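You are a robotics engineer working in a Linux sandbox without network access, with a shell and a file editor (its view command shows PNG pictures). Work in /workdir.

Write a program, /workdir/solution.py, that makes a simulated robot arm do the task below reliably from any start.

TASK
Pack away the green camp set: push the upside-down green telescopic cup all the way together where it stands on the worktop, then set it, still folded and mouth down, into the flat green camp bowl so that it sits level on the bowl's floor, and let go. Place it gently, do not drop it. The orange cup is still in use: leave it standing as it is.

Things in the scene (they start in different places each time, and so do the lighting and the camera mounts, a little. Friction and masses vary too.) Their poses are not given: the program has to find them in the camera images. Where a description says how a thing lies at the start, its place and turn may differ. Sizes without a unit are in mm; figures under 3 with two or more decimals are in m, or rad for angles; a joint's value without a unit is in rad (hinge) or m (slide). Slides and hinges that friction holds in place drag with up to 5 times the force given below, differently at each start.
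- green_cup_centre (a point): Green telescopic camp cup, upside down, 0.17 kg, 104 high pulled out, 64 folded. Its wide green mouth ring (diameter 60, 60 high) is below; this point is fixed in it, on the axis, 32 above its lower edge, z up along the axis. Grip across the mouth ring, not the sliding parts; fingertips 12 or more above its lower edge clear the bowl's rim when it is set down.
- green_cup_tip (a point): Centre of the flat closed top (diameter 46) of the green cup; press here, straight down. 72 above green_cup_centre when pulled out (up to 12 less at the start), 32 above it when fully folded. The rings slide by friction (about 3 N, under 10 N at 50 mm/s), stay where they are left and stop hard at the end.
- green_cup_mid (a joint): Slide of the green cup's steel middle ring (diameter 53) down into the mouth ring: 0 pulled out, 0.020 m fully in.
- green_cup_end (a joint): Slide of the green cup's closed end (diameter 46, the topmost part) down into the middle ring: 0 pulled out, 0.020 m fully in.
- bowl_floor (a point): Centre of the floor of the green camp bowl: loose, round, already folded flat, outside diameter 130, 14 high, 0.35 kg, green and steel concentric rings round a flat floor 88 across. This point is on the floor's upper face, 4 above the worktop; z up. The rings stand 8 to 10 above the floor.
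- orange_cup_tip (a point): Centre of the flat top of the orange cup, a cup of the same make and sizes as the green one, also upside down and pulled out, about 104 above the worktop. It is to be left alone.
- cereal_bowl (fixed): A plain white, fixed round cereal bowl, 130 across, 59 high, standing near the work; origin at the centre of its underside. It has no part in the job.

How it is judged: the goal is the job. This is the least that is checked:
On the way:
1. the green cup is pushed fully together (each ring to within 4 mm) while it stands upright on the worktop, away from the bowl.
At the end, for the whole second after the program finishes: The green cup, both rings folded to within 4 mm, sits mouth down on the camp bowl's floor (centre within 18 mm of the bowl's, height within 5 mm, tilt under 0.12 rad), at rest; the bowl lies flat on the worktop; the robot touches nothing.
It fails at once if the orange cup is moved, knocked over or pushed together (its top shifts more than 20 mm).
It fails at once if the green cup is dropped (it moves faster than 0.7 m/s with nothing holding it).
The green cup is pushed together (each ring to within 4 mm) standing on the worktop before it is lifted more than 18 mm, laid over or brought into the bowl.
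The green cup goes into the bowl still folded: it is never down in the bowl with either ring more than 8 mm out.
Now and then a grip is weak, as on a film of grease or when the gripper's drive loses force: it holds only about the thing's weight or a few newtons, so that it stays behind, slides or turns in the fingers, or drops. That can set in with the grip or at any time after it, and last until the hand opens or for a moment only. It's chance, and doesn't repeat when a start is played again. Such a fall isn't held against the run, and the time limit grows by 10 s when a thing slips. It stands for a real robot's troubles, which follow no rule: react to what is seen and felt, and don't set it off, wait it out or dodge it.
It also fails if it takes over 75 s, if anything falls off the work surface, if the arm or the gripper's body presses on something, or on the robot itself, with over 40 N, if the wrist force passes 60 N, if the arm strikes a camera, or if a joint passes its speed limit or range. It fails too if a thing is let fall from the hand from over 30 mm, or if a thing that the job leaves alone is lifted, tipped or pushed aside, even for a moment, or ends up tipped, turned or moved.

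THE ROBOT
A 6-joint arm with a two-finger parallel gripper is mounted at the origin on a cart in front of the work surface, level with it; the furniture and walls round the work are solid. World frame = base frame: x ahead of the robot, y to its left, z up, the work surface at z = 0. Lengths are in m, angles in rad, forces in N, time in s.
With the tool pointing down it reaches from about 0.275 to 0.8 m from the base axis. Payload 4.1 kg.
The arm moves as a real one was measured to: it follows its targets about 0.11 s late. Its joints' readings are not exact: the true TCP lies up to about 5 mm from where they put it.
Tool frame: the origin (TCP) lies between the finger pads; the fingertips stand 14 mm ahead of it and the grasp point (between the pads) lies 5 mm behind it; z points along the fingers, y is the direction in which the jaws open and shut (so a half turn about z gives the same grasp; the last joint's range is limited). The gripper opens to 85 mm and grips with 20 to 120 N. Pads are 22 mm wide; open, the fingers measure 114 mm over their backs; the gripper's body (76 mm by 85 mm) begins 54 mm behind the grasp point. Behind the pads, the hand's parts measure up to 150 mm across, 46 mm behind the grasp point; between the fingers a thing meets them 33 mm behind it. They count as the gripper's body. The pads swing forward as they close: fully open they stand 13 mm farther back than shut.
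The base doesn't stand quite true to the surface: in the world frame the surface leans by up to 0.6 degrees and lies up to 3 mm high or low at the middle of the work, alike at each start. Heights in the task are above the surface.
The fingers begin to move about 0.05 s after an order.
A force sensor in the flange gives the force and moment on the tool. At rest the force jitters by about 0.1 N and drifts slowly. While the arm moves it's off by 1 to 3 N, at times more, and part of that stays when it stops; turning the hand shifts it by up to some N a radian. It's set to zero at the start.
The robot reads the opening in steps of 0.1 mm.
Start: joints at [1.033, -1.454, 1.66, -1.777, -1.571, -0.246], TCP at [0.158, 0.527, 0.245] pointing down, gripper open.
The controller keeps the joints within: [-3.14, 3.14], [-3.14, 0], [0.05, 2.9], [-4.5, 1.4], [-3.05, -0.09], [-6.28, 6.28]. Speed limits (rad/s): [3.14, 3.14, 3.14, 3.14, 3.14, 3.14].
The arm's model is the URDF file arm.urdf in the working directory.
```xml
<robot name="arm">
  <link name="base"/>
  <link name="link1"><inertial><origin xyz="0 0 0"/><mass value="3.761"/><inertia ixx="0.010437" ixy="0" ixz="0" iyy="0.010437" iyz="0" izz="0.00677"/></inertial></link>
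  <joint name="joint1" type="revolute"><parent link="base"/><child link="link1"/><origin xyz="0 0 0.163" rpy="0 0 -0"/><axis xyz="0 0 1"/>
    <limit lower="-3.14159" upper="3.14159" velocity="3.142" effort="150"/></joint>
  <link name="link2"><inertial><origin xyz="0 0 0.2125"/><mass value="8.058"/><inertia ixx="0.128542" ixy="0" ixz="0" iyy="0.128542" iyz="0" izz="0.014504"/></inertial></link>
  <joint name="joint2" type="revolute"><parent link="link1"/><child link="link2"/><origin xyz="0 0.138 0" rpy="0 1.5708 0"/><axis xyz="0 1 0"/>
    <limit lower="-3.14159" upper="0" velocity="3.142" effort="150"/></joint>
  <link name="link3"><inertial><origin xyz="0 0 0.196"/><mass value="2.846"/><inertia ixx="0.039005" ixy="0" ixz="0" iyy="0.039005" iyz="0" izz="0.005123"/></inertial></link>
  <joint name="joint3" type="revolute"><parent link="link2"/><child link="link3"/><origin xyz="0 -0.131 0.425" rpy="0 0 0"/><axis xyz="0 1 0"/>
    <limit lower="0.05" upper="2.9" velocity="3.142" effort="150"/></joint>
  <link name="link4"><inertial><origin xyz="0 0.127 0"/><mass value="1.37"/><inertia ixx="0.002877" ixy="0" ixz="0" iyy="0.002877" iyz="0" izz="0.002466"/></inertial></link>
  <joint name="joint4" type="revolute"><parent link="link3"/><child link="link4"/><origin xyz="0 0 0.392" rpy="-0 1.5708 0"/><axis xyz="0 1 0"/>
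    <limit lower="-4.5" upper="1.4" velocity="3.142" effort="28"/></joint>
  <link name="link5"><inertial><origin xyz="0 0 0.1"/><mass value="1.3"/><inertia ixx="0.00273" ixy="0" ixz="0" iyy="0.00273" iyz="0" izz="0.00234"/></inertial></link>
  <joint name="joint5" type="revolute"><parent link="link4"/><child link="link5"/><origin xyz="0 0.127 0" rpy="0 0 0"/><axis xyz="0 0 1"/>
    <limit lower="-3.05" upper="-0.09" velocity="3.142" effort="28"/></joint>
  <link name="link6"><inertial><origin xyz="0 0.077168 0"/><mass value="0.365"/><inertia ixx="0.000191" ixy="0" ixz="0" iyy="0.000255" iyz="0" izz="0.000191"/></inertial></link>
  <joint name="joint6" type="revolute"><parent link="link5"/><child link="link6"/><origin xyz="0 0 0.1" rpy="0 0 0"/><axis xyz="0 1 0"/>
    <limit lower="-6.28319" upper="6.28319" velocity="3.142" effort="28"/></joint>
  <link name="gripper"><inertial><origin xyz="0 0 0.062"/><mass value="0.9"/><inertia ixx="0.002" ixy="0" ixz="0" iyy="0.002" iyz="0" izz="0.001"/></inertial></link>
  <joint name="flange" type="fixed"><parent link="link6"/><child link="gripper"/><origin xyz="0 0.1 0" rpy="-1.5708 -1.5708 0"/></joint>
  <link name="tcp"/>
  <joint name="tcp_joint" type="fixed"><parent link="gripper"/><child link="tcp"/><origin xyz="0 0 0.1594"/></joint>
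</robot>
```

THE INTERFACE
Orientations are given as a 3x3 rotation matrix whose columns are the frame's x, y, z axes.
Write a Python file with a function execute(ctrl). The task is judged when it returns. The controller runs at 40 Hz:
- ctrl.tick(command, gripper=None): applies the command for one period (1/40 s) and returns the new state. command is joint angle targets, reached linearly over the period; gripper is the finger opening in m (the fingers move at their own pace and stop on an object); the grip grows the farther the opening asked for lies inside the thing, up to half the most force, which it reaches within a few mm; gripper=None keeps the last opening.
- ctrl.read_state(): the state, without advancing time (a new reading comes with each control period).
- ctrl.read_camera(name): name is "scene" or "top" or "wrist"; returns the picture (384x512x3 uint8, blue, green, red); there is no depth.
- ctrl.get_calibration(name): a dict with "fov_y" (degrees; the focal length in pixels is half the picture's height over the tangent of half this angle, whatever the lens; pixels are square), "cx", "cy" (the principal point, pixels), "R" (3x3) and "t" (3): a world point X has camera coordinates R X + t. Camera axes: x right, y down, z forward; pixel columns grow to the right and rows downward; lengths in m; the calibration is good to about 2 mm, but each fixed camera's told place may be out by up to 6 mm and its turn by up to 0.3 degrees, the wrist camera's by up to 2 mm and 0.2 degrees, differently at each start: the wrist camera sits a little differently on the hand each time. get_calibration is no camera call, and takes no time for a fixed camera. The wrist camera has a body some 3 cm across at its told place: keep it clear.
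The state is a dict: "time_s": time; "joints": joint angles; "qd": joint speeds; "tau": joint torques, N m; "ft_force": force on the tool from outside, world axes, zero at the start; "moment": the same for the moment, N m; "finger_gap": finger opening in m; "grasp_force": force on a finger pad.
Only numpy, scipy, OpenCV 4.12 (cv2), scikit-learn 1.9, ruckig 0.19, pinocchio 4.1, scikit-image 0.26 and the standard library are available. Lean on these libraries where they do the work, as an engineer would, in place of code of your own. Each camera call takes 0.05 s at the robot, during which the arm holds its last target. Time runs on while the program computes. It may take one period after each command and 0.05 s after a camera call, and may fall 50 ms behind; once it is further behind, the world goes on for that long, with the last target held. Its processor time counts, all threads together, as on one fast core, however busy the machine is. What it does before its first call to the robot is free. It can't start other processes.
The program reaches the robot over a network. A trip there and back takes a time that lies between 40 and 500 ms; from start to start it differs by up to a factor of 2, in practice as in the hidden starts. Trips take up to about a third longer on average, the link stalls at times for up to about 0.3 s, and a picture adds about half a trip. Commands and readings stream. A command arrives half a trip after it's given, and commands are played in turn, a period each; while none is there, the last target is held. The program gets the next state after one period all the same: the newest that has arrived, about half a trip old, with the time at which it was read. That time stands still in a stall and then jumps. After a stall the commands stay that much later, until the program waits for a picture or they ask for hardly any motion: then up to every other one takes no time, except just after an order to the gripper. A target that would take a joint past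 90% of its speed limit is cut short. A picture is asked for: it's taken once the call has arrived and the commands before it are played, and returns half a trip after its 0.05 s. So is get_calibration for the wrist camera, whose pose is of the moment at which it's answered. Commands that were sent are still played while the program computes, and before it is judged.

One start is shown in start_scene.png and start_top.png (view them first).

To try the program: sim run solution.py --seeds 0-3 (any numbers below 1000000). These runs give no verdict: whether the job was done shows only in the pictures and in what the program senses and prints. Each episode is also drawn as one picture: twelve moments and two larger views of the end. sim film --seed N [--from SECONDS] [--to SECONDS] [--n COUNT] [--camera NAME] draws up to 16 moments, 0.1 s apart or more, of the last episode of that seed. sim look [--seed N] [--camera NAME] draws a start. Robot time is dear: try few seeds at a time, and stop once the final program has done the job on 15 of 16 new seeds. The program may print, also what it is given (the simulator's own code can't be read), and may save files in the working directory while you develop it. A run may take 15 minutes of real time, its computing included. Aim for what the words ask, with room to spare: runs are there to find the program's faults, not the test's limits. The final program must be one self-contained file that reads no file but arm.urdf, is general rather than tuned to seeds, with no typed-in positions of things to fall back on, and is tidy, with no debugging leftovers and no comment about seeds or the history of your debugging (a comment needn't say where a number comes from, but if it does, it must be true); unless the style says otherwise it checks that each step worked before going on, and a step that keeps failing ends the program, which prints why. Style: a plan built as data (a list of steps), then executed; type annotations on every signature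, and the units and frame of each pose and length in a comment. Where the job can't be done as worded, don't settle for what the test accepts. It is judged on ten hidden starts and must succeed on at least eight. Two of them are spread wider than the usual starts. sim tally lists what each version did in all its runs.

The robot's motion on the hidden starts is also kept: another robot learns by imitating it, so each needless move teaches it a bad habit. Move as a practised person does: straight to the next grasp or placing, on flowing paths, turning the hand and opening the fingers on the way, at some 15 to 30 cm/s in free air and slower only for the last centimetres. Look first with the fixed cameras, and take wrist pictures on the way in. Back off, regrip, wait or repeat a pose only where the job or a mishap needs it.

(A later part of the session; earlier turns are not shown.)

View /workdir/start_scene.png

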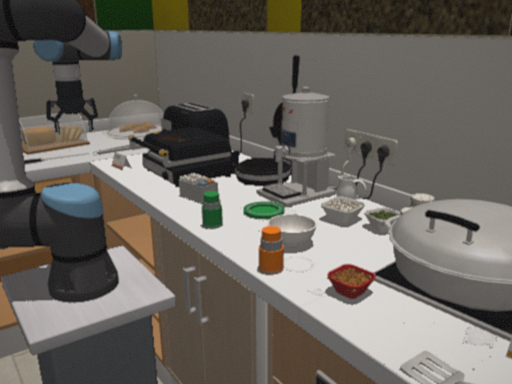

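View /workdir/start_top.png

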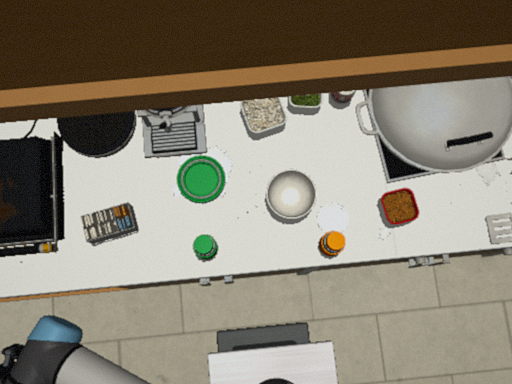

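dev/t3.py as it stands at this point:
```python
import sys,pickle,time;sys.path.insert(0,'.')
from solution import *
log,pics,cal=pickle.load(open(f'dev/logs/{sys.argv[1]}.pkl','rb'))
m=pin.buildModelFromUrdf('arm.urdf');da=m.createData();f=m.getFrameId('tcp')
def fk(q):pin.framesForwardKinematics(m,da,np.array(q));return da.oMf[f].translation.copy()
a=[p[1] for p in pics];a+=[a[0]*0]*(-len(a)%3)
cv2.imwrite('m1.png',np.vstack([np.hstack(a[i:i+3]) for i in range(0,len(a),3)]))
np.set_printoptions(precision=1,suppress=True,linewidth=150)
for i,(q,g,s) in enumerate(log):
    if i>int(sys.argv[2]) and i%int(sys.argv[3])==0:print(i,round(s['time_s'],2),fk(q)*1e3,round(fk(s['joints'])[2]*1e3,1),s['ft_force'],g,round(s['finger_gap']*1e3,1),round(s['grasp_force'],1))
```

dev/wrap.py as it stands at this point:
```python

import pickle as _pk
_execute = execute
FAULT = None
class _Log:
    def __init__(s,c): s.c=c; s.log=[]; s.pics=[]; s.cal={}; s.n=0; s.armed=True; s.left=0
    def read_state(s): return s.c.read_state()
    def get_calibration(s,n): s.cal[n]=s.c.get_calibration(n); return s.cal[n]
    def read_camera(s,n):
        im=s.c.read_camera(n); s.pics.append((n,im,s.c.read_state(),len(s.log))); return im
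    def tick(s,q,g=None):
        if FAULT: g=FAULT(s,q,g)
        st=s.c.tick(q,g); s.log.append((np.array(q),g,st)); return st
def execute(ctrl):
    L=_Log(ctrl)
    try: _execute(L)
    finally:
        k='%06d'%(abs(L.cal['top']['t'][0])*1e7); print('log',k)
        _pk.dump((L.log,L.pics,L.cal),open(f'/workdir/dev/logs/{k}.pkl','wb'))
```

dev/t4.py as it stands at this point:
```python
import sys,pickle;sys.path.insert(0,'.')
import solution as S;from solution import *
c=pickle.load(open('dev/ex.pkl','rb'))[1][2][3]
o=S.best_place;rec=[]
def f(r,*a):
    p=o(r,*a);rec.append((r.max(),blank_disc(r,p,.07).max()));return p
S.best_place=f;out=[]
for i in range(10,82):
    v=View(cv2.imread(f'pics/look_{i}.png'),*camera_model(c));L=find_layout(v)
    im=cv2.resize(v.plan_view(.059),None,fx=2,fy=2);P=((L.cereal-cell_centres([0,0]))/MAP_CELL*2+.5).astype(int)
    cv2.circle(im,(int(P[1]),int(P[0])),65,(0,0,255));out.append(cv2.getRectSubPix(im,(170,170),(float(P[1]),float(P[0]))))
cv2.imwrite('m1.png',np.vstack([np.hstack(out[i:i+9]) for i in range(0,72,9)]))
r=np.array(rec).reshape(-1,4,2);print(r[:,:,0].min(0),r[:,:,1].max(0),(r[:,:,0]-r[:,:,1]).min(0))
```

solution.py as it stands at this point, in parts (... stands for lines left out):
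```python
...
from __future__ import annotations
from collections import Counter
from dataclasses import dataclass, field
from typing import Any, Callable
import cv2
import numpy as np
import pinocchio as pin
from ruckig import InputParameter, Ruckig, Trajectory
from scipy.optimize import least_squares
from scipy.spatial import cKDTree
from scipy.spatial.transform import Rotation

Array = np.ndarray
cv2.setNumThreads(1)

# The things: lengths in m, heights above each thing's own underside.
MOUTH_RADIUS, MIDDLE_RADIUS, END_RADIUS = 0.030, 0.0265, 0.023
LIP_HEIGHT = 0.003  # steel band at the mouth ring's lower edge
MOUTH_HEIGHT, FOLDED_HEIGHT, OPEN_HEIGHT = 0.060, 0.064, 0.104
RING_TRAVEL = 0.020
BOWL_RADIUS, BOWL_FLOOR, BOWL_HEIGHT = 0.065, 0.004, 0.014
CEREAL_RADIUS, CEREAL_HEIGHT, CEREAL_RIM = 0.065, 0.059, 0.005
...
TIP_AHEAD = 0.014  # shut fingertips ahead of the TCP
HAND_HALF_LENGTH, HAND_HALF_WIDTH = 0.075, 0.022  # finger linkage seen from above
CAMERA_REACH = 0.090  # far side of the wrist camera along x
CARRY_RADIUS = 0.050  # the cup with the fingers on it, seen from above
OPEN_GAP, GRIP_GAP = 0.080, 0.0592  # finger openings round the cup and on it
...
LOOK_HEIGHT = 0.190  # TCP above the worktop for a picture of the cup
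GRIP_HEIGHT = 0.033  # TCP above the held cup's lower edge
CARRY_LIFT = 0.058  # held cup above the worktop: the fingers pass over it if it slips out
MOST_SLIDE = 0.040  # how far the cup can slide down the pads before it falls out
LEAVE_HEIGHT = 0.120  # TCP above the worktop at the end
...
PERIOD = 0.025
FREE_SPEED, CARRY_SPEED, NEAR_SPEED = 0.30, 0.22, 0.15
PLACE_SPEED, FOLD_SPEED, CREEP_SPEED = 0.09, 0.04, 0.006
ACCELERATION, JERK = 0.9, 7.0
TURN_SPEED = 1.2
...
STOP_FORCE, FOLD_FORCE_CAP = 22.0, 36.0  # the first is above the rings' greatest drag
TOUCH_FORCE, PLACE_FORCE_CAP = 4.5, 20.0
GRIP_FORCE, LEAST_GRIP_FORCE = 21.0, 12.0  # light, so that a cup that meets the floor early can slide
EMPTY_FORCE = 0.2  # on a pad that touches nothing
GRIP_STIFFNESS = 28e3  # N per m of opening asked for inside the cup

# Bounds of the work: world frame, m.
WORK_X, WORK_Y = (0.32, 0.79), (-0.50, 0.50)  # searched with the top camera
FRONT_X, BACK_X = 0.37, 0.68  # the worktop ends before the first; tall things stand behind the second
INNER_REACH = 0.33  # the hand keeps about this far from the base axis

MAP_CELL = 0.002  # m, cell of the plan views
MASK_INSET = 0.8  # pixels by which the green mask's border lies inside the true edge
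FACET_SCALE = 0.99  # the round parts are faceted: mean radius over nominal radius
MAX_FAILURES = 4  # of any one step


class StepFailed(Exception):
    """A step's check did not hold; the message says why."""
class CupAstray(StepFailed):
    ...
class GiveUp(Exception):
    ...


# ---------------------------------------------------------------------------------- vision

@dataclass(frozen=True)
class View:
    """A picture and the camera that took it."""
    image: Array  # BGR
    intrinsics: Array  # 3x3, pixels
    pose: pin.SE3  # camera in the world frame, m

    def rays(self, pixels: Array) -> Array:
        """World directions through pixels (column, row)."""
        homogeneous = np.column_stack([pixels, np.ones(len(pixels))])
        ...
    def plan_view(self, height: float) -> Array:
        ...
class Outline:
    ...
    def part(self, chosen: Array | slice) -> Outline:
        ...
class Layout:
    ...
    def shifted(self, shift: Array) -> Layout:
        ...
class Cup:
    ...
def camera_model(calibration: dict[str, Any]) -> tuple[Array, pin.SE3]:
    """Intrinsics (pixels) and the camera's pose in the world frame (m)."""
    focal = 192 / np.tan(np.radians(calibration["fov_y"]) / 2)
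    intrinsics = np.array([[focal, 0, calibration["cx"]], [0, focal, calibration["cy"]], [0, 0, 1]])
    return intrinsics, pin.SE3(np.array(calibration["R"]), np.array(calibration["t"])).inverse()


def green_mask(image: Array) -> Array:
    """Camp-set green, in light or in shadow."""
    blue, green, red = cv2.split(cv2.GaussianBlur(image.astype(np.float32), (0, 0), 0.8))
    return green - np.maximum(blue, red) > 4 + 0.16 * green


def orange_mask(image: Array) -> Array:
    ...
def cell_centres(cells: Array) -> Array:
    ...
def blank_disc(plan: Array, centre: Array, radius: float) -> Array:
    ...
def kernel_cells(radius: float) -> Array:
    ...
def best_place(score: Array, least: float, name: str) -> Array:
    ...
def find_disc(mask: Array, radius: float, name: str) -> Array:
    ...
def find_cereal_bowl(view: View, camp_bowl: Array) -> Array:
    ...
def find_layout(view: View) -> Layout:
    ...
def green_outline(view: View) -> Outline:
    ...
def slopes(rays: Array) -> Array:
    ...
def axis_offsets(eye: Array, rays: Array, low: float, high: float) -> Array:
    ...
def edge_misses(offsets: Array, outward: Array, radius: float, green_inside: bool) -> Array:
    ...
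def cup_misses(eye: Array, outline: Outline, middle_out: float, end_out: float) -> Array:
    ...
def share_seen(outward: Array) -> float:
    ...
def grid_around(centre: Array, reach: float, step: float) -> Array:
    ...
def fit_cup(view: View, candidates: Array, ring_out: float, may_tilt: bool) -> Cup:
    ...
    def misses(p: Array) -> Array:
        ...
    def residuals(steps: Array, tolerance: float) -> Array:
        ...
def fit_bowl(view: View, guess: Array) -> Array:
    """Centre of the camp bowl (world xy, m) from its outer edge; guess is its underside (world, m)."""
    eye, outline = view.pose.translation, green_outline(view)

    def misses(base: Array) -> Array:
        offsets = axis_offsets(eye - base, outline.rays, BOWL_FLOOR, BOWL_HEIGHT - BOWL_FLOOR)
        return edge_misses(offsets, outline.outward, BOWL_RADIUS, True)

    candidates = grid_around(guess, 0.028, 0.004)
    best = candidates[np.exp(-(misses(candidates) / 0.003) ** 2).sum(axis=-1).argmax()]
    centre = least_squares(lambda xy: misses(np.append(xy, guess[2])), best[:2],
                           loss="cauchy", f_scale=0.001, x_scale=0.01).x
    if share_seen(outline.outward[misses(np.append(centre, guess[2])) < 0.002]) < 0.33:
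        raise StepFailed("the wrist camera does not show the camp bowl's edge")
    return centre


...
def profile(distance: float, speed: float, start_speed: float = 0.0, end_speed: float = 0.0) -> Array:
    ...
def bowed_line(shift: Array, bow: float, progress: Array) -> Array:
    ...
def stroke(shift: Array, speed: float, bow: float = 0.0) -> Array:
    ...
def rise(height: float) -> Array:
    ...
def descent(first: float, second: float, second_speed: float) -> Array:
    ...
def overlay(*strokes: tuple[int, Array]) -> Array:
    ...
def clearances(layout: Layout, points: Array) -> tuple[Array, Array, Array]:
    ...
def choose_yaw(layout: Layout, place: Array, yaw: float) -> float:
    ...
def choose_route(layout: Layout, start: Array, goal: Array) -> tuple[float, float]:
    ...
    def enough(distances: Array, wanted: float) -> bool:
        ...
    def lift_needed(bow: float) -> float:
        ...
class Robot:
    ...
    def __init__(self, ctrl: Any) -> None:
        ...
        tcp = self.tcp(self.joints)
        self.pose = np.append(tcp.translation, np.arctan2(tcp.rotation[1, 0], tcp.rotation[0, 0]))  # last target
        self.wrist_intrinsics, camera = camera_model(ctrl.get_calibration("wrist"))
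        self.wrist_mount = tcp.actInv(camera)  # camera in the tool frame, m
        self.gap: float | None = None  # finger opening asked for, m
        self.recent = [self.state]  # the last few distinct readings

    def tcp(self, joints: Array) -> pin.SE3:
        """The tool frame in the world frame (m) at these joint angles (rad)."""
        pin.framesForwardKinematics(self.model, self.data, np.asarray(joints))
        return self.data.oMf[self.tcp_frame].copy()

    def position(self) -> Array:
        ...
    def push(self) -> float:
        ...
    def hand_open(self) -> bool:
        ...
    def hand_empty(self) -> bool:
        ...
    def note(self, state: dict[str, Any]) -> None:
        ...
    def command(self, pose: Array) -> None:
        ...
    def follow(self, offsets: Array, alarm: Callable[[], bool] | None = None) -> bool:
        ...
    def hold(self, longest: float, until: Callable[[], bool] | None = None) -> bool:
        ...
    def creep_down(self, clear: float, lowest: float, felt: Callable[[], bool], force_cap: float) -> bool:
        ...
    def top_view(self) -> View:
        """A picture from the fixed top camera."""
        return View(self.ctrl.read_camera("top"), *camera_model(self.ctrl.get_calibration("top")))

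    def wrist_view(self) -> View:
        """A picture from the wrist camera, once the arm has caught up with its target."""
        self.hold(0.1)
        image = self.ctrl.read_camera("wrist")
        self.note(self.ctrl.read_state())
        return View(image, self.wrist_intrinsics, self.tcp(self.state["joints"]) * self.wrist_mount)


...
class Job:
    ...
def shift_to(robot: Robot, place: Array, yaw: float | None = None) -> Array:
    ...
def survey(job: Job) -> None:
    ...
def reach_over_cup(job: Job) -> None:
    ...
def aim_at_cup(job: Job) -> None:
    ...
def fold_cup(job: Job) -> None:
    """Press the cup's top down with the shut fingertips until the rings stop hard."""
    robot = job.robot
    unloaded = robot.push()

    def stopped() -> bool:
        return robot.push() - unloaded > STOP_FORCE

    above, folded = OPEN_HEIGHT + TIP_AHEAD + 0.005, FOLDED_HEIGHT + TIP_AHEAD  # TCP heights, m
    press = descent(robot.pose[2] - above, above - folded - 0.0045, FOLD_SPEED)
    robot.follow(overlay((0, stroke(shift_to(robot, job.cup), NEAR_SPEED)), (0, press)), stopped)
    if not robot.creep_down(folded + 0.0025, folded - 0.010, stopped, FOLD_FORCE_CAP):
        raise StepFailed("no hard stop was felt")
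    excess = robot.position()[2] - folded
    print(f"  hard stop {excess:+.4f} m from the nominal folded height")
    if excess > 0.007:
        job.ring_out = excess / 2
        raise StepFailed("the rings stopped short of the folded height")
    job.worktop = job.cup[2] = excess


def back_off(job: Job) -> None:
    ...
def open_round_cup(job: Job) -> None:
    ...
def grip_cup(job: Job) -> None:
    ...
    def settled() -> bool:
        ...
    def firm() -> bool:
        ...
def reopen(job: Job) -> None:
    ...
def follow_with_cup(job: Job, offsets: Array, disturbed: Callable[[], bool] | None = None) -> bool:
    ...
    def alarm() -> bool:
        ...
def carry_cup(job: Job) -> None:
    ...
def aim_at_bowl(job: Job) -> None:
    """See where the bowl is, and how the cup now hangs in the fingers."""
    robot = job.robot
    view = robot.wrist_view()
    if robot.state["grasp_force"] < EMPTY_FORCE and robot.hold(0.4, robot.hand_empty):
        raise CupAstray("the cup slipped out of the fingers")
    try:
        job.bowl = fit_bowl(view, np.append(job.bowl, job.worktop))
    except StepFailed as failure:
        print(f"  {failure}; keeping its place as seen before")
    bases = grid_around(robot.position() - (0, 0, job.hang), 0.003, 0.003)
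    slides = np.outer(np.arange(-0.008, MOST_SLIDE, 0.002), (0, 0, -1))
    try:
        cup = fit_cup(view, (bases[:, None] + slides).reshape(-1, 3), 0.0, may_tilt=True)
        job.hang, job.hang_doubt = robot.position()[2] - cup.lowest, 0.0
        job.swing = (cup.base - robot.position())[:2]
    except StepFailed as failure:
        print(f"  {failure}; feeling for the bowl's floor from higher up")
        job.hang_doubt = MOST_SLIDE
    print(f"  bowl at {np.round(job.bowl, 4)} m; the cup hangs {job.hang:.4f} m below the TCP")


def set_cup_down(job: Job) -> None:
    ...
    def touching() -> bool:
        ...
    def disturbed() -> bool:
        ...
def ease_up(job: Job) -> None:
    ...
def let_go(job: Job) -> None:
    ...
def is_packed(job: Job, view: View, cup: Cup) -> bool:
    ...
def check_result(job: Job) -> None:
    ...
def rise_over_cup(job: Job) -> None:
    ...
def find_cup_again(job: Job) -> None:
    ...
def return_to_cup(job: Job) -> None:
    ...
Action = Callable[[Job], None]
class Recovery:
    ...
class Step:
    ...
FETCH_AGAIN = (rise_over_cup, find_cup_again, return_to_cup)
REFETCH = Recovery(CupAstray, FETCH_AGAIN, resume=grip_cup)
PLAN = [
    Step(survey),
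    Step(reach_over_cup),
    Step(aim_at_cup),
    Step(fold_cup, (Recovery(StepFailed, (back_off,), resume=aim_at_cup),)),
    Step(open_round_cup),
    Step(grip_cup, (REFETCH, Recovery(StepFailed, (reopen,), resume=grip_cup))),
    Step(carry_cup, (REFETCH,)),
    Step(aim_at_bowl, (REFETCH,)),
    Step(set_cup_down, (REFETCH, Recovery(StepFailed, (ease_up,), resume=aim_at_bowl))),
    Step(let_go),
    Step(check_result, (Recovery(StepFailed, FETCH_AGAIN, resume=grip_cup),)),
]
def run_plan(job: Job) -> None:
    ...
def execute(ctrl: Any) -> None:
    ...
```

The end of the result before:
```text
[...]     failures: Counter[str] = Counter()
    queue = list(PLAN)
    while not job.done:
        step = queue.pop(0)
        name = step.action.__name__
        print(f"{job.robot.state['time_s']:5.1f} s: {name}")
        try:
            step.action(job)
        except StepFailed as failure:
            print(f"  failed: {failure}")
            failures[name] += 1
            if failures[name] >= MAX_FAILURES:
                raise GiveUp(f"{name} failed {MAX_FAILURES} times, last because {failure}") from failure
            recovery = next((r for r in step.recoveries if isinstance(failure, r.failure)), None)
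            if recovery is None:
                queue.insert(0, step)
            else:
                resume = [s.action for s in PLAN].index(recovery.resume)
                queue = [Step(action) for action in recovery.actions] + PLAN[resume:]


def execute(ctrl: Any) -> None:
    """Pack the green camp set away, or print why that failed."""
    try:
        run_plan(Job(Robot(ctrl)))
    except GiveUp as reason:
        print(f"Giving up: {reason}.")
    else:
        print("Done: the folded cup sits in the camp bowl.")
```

```bash
cd /workdir; python - <<'E'
s=open('solution.py').read()
def R(a,b):
    global s
    assert s.count(a)==1,a
    s=s.replace(a,b)
R('self.tcp(self.state["joints"]) * self.wrist_mount','self.tcp(self.joints) * self.wrist_mount')
R("grid_around(robot.position() - (0, 0, job.hang)","grid_around(robot.pose[:3] - (0, 0, job.hang)")
R("robot.position()[2] - cup.lowest","robot.pose[2] - cup.lowest")
R("(cup.base - robot.position())[:2]","cup.base[:2] - robot.pose[:2]")
R('''    robot.follow(overlay((0, stroke(shift_to(robot, job.cup), NEAR_SPEED)), (0, press)), stopped)
''','''    if not robot.follow(overlay((0, stroke(shift_to(robot, job.cup), NEAR_SPEED)), (0, press)), stopped):
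        robot.hold(0.5)  # drag that came from the speed dies away; a real stop does not
''')
R('''    centre = least_squares(lambda xy: misses(np.append(xy, guess[2])), best[:2],
                           loss="cauchy", f_scale=0.001, x_scale=0.01).x
    if share_seen(outline.outward[misses(np.append(centre, guess[2])) < 0.002]) < 0.33:''','''    centre = least_squares(misses_at, best[:2], loss="cauchy", f_scale=0.001, x_scale=0.01).x
    if share_seen(outline.outward[misses_at(centre) < 0.002]) < 0.33:''')
R('''    candidates = grid_around(guess, 0.028''','''    def misses_at(xy: Array) -> Array:
        return misses(np.append(xy, guess[2]))

    candidates = grid_around(guess, 0.028''')
R('''np.ndarray
cv2''','''np.ndarray
cv2''')
R('''    def tcp(self''','''    def tcp(self''')
open('solution.py','w').write(s)
E
python - <<'E'
import glob,pickle,numpy as np,pinocchio as pin
m=pin.buildModelFromUrdf('/workdir/arm.urdf');da=m.createData();f=m.getFrameId('tcp')
for p in glob.glob('/workdir/dev/logs/*.pkl'):
    log=pickle.load(open(p,'rb'))[0];F=[];Z=[]
    for q,g,s in log:
        pin.framesForwardKinematics(m,da,s['joints']);z=da.oMf[f].translation[2]
        if g==0 and .079<z<.105:F.append(2*s['grasp_force'])
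    print(round(max(F),1),end=' ')
E
echo; sim run solution.py --seeds 100-107 | grep -v '^ *[0-9.]* s: '
```

```text
7.8 11.2 11.4 12.3 5.6 10.1 11.9 6.1 9.7 10.0 7.4 12.0 
seed 100: ran (16.12 s, 0.05 s of it while the program computed)
  peaks (forces smoothed over 0.04 s; joint_speed as a share of its limit): {'wrist_N': 30.23, 'joint_speed': 0.27}
  printed:
      cup's top at [0.5382 0.2023 0.0954] m, pulled out by 0.0334 m
      hard stop +0.0002 m from the nominal folded height
      grip 20.9 N at an opening of 0.0595 m
      route bowed by 0.00 m, lifted by 0.099 m
      bowl at [ 0.5056 -0.0804] m; the cup hangs 0.0343 m below the TCP
      floor felt, -0.0022 m from the expected height
      cup's top 0.0012 m off the bowl's centre and 0.0650 m above the worktop, pulled out by -0.0025 m
    Done: the folded cup sits in the camp bowl.
seed 101: ran (19.43 s, 0.05 s of it while the program computed)
  peaks (forces smoothed over 0.04 s; joint_speed as a share of its limit): {'wrist_N': 31.63, 'joint_speed': 0.26}
  printed:
      cup's top at [ 0.4729 -0.0795  0.0945] m, pulled out by 0.0346 m
      hard stop -0.0013 m from the nominal folded height
      grip 21.2 N at an opening of 0.0595 m
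      route bowed by 0.00 m, lifted by 0.144 m
      bowl at [0.4867 0.1952] m; the cup hangs 0.0347 m below the TCP
      floor felt, -0.0004 m from the expected height
      cup's top 0.0024 m off the bowl's centre and 0.0686 m above the worktop, pulled out by -0.0019 m
    Done: the folded cup sits in the camp bowl.
seed 102: ran (17.17 s, 0.05 s of it while the program computed)
  peaks (forces smoothed over 0.04 s; joint_speed as a share of its limit): {'wrist_N': 31.59, 'joint_speed': 0.31}
  printed:
      cup's top at [0.4556 0.0229 0.0942] m, pulled out by 0.0338 m
      hard stop -0.0012 m from the nominal folded height
      grip 21.3 N at an opening of 0.0597 m
      route bowed by 0.00 m, lifted by 0.058 m
      bowl at [0.6013 0.2018] m; the cup hangs 0.0365 m below the TCP
      floor felt, -0.0007 m from the expected height
      cup's top 0.0015 m off the bowl's centre and 0.0678 m above the worktop, pulled out by -0.0017 m
    Done: the folded cup sits in the camp bowl.
seed 103: ran (17.9 s, 0.05 s of it while the program computed)
  peaks (forces smoothed over 0.04 s; joint_speed as a share of its limit): {'wrist_N': 30.42, 'joint_speed': 0.26}
  printed:
      cup's top at [ 0.5363 -0.2017  0.0952] m, pulled out by 0.0320 m
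      hard stop -0.0010 m from the nominal folded height
      grip 21.4 N at an opening of 0.0595 m
      route bowed by 0.00 m, lifted by 0.058 m
      bowl at [ 0.602  -0.0381] m; the cup hangs 0.0350 m below the TCP
      floor felt, -0.0006 m from the expected height
      cup's top 0.0019 m off the bowl's centre and 0.0659 m above the worktop, pulled out by -0.0030 m
    Done: the folded cup sits in the camp bowl.
seed 104: ran (5.7 s)
  peaks (forces smoothed over 0.04 s; joint_speed as a share of its limit): {'wrist_N': 1.1, 'joint_speed': 0.26}
  printed:
      failed: the wrist camera shows no standing green cup
      failed: the wrist camera shows no standing green cup
      failed: the wrist camera shows no standing green cup
      failed: the wrist camera shows no standing green cup
    Giving up: aim_at_cup failed 4 times, last because the wrist camera shows no standing green cup.
seed 105: ran (15.06 s, 0.05 s of it while the program computed)
  peaks (forces smoothed over 0.04 s; joint_speed as a share of its limit): {'wrist_N': 30.89, 'joint_speed': 0.23}
  printed:
      cup's top at [0.4182 0.1427 0.0937] m, pulled out by 0.0321 m
      hard stop -0.0013 m from the nominal folded height
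      grip 21.2 N at an opening of 0.0597 m
      route bowed by 0.00 m, lifted by 0.058 m
      bowl at [0.5282 0.0709] m; the cup hangs 0.0345 m below the TCP
      floor felt, -0.0004 m from the expected height
      cup's top 0.0013 m off the bowl's centre and 0.0656 m above the worktop, pulled out by -0.0032 m
    Done: the folded cup sits in the camp bowl.
seed 106: ran (18.28 s, 0.05 s of it while the program computed)
  peaks (forces smoothed over 0.04 s; joint_speed as a share of its limit): {'wrist_N': 30.53, 'joint_speed': 0.28}
  printed:
      cup's top at [ 0.504  -0.1847  0.0903] m, pulled out by 0.0391 m
      hard stop -0.0012 m from the nominal folded height
      grip 21.1 N at an opening of 0.0595 m
      route bowed by 0.00 m, lifted by 0.144 m
      bowl at [0.5032 0.0993] m; the cup hangs 0.0344 m below the TCP
      floor felt, -0.0005 m from the expected height
      cup's top 0.0020 m off the bowl's centre and 0.0668 m above the worktop, pulled out by -0.0028 m
    Done: the folded cup sits in the camp bowl.
seed 107: ran (15.5 s, 0.05 s of it while the program computed)
  peaks (forces smoothed over 0.04 s; joint_speed as a share of its limit): {'wrist_N': 30.41, 'joint_speed': 0.22}
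  printed:
      cup's top at [0.5377 0.0225 0.0994] m, pulled out by 0.0367 m
      hard stop -0.0005 m from the nominal folded height
      grip 20.6 N at an opening of 0.0595 m
      route bowed by 0.00 m, lifted by 0.058 m
      bowl at [ 0.6077 -0.1723] m; the cup hangs 0.0352 m below the TCP
      floor felt, -0.0016 m from the expected height
      cup's top 0.0019 m off the bowl's centre and 0.0665 m above the worktop, pulled out by -0.0024 m
    Done: the folded cup sits in the camp bowl.
seed 100 drawn, picture: /workdir/pics/film_25_100.png
seed 101 drawn, picture: /workdir/pics/film_25_101.png
seed 102 drawn, picture: /workdir/pics/film_25_102.png
seed 103 drawn, picture: /workdir/pics/film_25_103.png
seed 104 drawn, picture: /workdir/pics/film_25_104.png
seed 105 drawn, picture: /workdir/pics/film_25_105.png
seed 106 drawn, picture: /workdir/pics/film_25_106.png
seed 107 drawn, picture: /workdir/pics/film_25_107.png
8 run
```

```bash
cd /workdir; cat solution.py dev/wrap.py > dev/run.py; sim run dev/run.py --seeds 104 | tee /tmp/o | tail -4; k=$(grep -o 'log [0-9]*' /tmp/o | cut -d' ' -f2); echo $k > dev/k104; python dev/t3.py $k 9999 1
```

View /workdir/m1.png

```text
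    Giving up: aim_at_cup failed 4 times, last because the wrist camera shows no standing green cup.
    log 497220
seed 104 drawn, picture: /workdir/pics/film_26_104.png
1 run
```

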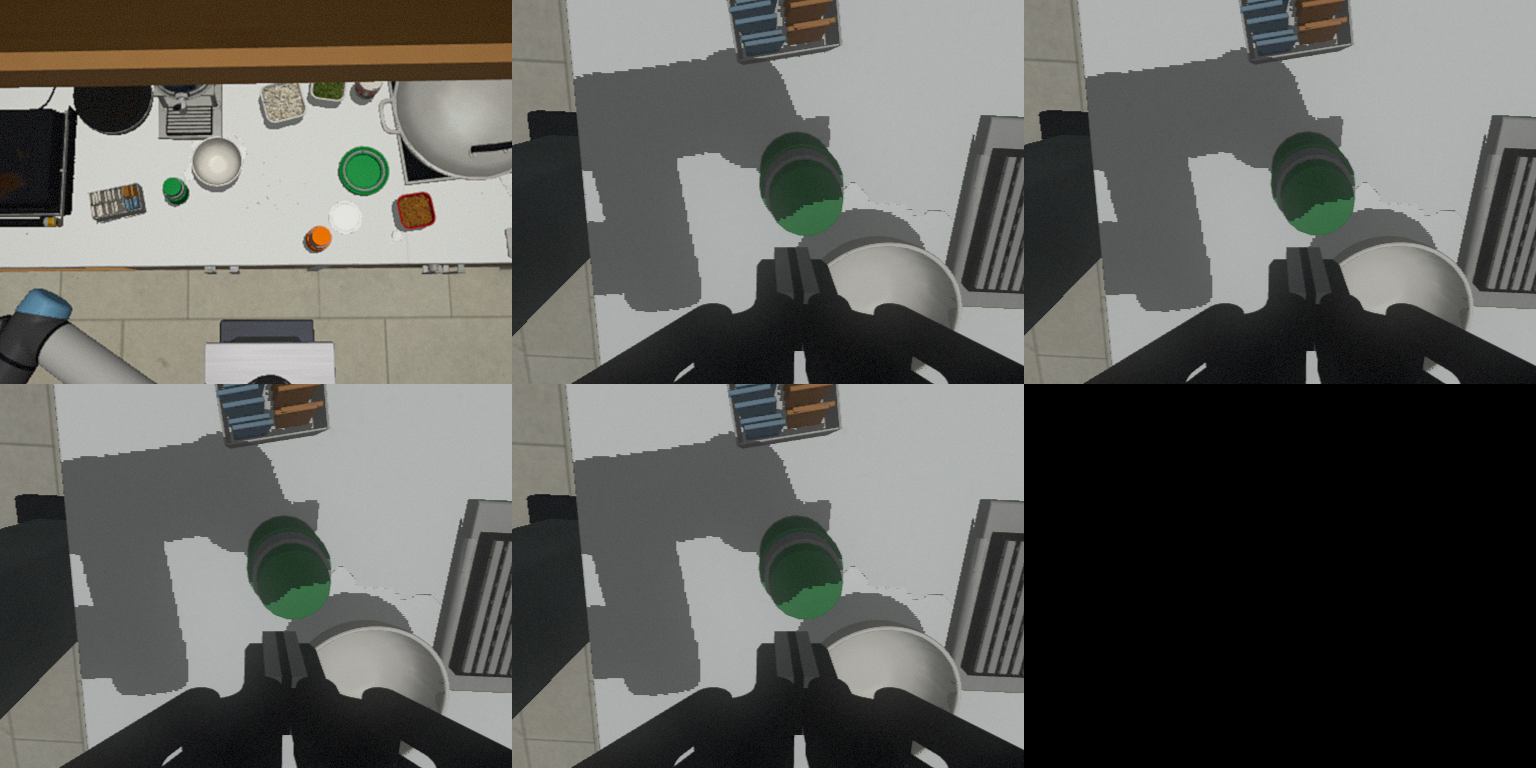

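```bash
cd /workdir; python - <<'E'
import pickle,numpy as np,cv2,glob
k=open('dev/k104').read().strip()
im=pickle.load(open(f'dev/logs/{k}.pkl','rb'))[1][1][1].astype(float)
for n,(x,y) in dict(side=(285,140),top=(285,180),steel=(285,153),lit=(300,222),shadow=(150,120),table=(400,130),finger=(280,330)).items():
    p=im[y-2:y+3,x-4:x+5].reshape(-1,3);print(n,p.mean(0).round(),p.std(0).round(1))
for p in sorted(glob.glob('dev/logs/*.pkl')):
    pics=pickle.load(open(p,'rb'))[1]
    for j in(0,1):
        im=cv2.GaussianBlur(pics[j][1].astype(np.float32),(0,0),.8).reshape(-1,3);g=im.mean(1)
        print(p[-10:-4],np.percentile(im,1,axis=0).round(),np.median(im[g>np.percentile(g,70)],axis=0).round(),end=' | ')
    print()
E
```

```text
side [39. 52. 36.] [2.8 2.3 2.6]
top [38. 56. 33.] [3.  2.5 3.2]
steel [56. 56. 54.] [2.  2.1 2.1]
lit [ 69. 109.  57.] [2.  2.  2.3]
shadow [88. 88. 87.] [2.1 1.9 1.8]
table [177. 179. 176.] [1.4 1.5 1.5]
finger [20. 20. 19.] [3.8 3.7 3.7]
129052 [10. 14. 14.] [178. 175. 176.] | 129052 [4. 3. 3.] [129. 127. 125.] | 
156237 [10. 15. 14.] [206. 206. 206.] | 156237 [7. 5. 5.] [184. 180. 177.] | 
180697 [ 7. 11. 11.] [178. 177. 177.] | 180697 [6. 5. 4.] [182. 178. 177.] | 
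249026 [12. 15. 14.] [213. 209. 204.] | 249026 [10.  9.  9.] [189. 183. 178.] | 
276216 [10. 12. 12.] [198. 204. 206.] | 276216 [13. 11. 11.] [180. 180. 182.] | 
283436 [16. 22. 23.] [193. 203. 211.] | 283436 [11. 10.  9.] [185. 194. 197.] | 
372375 [13. 14. 15.] [197. 206. 213.] | 372375 [12. 11. 11.] [177. 181. 182.] | 
380993 [ 9. 14. 13.] [212. 201. 194.] | 380993 [9. 8. 8.] [211. 197. 190.] | 
414283 [ 9. 14. 13.] [209. 201. 196.] | 414283 [5. 4. 4.] [176. 168. 161.] | 
456637 [10. 14. 14.] [204. 203. 202.] | 456637 [6. 5. 5.] [139. 136. 134.] | 
497220 [14. 15. 15.] [202. 207. 206.] | 497220 [17. 17. 16.] [176. 178. 175.] | 
526177 [15. 26. 27.] [196. 202. 200.] | 526177 [12. 11. 10.] [204. 206. 202.] | 
533950 [11. 13. 13.] [184. 195. 201.] | 533950 [8. 7. 6.] [177. 185. 187.] |
```

```bash
cd /workdir; cp solution.py dev/old.py; python - <<'E'
s=open('solution.py').read()
def R(a,b):
    global s
    assert s.count(a)==1,a
    s=s.replace(a,b)
R('''def green_mask(''','''def normalised(image: Array) -> Array:
    """The picture with haze and colour cast taken out: its darkest parts black, the worktop light grey."""
    pixels = cv2.blur(image.astype(np.float32), (3, 3))[::4, ::4].reshape(-1, 3)
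    brightness = pixels.mean(axis=1)
    black, bright = np.percentile(brightness, (1, 75))
    white = np.median(pixels[brightness >= bright], axis=0)
    return np.clip((image - black) * 190 / (white - black), 0, 255).astype(np.uint8)


def green_mask(''')
R("> 4 + 0.16 * green","> 3.5 + 0.12 * green")
R('View(self.ctrl.read_camera("top"),','View(normalised(self.ctrl.read_camera("top")),')
R('View(image, self.wrist','View(normalised(image), self.wrist')
R("image: Array  # BGR","image: Array  # BGR, normalised")
R("MASK_INSET = 0.8 ","MASK_INSET = 0.6 ")
open('solution.py','w').write(s)
E
sed -i "s/View(cv2.imread(f'pics\/look_{i}.png'),/View(normalised(cv2.imread(f'pics\/look_{i}.png')),/" dev/t4.py dev/t1.py; python dev/t4.py
cat > dev/t6.py <<'E'
import sys,pickle,glob;sys.path[:0]=['.','dev']
import solution as S,old as O;from solution import *
np.set_printoptions(precision=1,suppress=True,linewidth=170)
m=pin.buildModelFromUrdf('arm.urdf');da=m.createData();f=m.getFrameId('tcp')
def fk(q):pin.framesForwardKinematics(m,da,np.array(q));return da.oMf[f].copy()
rng=np.random.default_rng(0)
D={'none':lambda x:x,'haze':lambda x:x*.85+25+rng.normal(0,2,x.shape),'dark':lambda x:x*.55+rng.normal(0,2.5,x.shape),'green':lambda x:x*[.9,1.03,.95],'pink':lambda x:x*[1,.92,1.08],
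 'noise':lambda x:x+rng.normal(0,5,x.shape),'desat':lambda x:.65*x+.35*x.mean(2,keepdims=True),'blur':lambda x:cv2.GaussianBlur(x,(0,0),1.2),'bright':lambda x:x*1.45}
res={k:[] for k in D};bias=[];top={k:[] for k in D}
for p in sorted(glob.glob('dev/logs/*.pkl')):
    log,pics,cal=pickle.load(open(p,'rb'));K,C=camera_model(cal['wrist']);M=fk(log[0][0]).actInv(C)
    L0=None
    for k,d in D.items():
        try:
            L=find_layout(View(normalised(np.clip(d(pics[0][1].astype(float)),0,255).astype(np.uint8)),*camera_model(cal['top'])));L0=L0 or L
            top[k].append(max(np.linalg.norm(getattr(L,a)-getattr(L0,a)) for a in('cup','bowl','orange','cereal'))*1e3)
        except StepFailed as e:top[k].append(999)
    for j,(n,im,s,i) in enumerate(pics):
        if n=='top' or (p.endswith('533950.pkl') and j==2) or (p.endswith('497220.pkl') and j>1):continue
        T=fk(log[i-1][0]);t=T.translation;g=log[i-1][1]
        if g==0:kind='look';a=(grid_around(np.r_[t[:2],0],.03,.003),.017,False)
        elif g<.07:
            if s['grasp_force']<1:continue
            kind='held';a=((grid_around(t-(0,0,.033),.003,.003)[:,None]+np.outer(np.arange(-.008,.04,.002),(0,0,-1))).reshape(-1,3),0,True)
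        else:kind='free';a=(grid_around(np.r_[t[:2],.003],.04,.004),0,True)
        ref=None
        for k,d in D.items():
            v=View(normalised(np.clip(d(im.astype(float)),0,255).astype(np.uint8)),K,T*M)
            try:
                c=fit_cup(v,*a);ref=ref or c
                e=[np.linalg.norm((c.top-ref.top)[:2])*1e3,abs(c.lowest-ref.lowest)*1e3*(kind=='held'),c.pulled_out*1e3*(kind!='look'),0]
                if kind=='held':
                    b=fit_bowl(v,np.r_[t[:2],0]);b0=b if k=='none' else b0;e[3]=np.linalg.norm(b-b0)*1e3
                res[k].append(e)
                if k=='none' and kind=='held':bias.append((O.fit_cup(O.View(im,K,T*M),*a).lowest-c.lowest)*1e3)
            except StepFailed as e:print(p[-10:],j,kind,k,e)
for k in D:print(k,len(res[k]),np.max(res[k],0),'top',max(top[k]))
print(np.array(bias))
E
OMP_NUM_THREADS=1 python dev/t6.py
```

```text
[0.85511625 0.73906916 0.7574048  0.95776904] [0.25626323 0.84062064 0.44746628 0.6334437 ] [0.6456384  0.00075054 0.43903887 0.36122572]
497220.pkl 1 look desat the wrist camera shows no standing green cup
none 44 [0. 0. 0. 0.] top 0.0
haze 44 [0.5 0.3 0.  0.1] top 402.0795941104199
dark 44 [0.3 0.3 0.  0.1] top 402.0795941104199
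green 44 [0.5 0.3 0.  0.1] top 380.32091712131745
pink 44 [0.5 0.5 0.  0.1] top 402.0795941104199
noise 44 [0.4 0.4 0.  0.1] top 402.0795941104199
desat 43 [5.5 0.8 0.  0.4] top 402.0795941104199
blur 44 [0.7 1.5 0.8 0.2] top 402.0795941104199
bright 44 [0.4 0.3 0.  0.1] top 402.0795941104199
[-0.3 -0.2 -0.1 -0.1 -0.2 -0.2  0.  -0.  -0.  -0.2 -0.2 -0.2 -0.3 -0.5]
```

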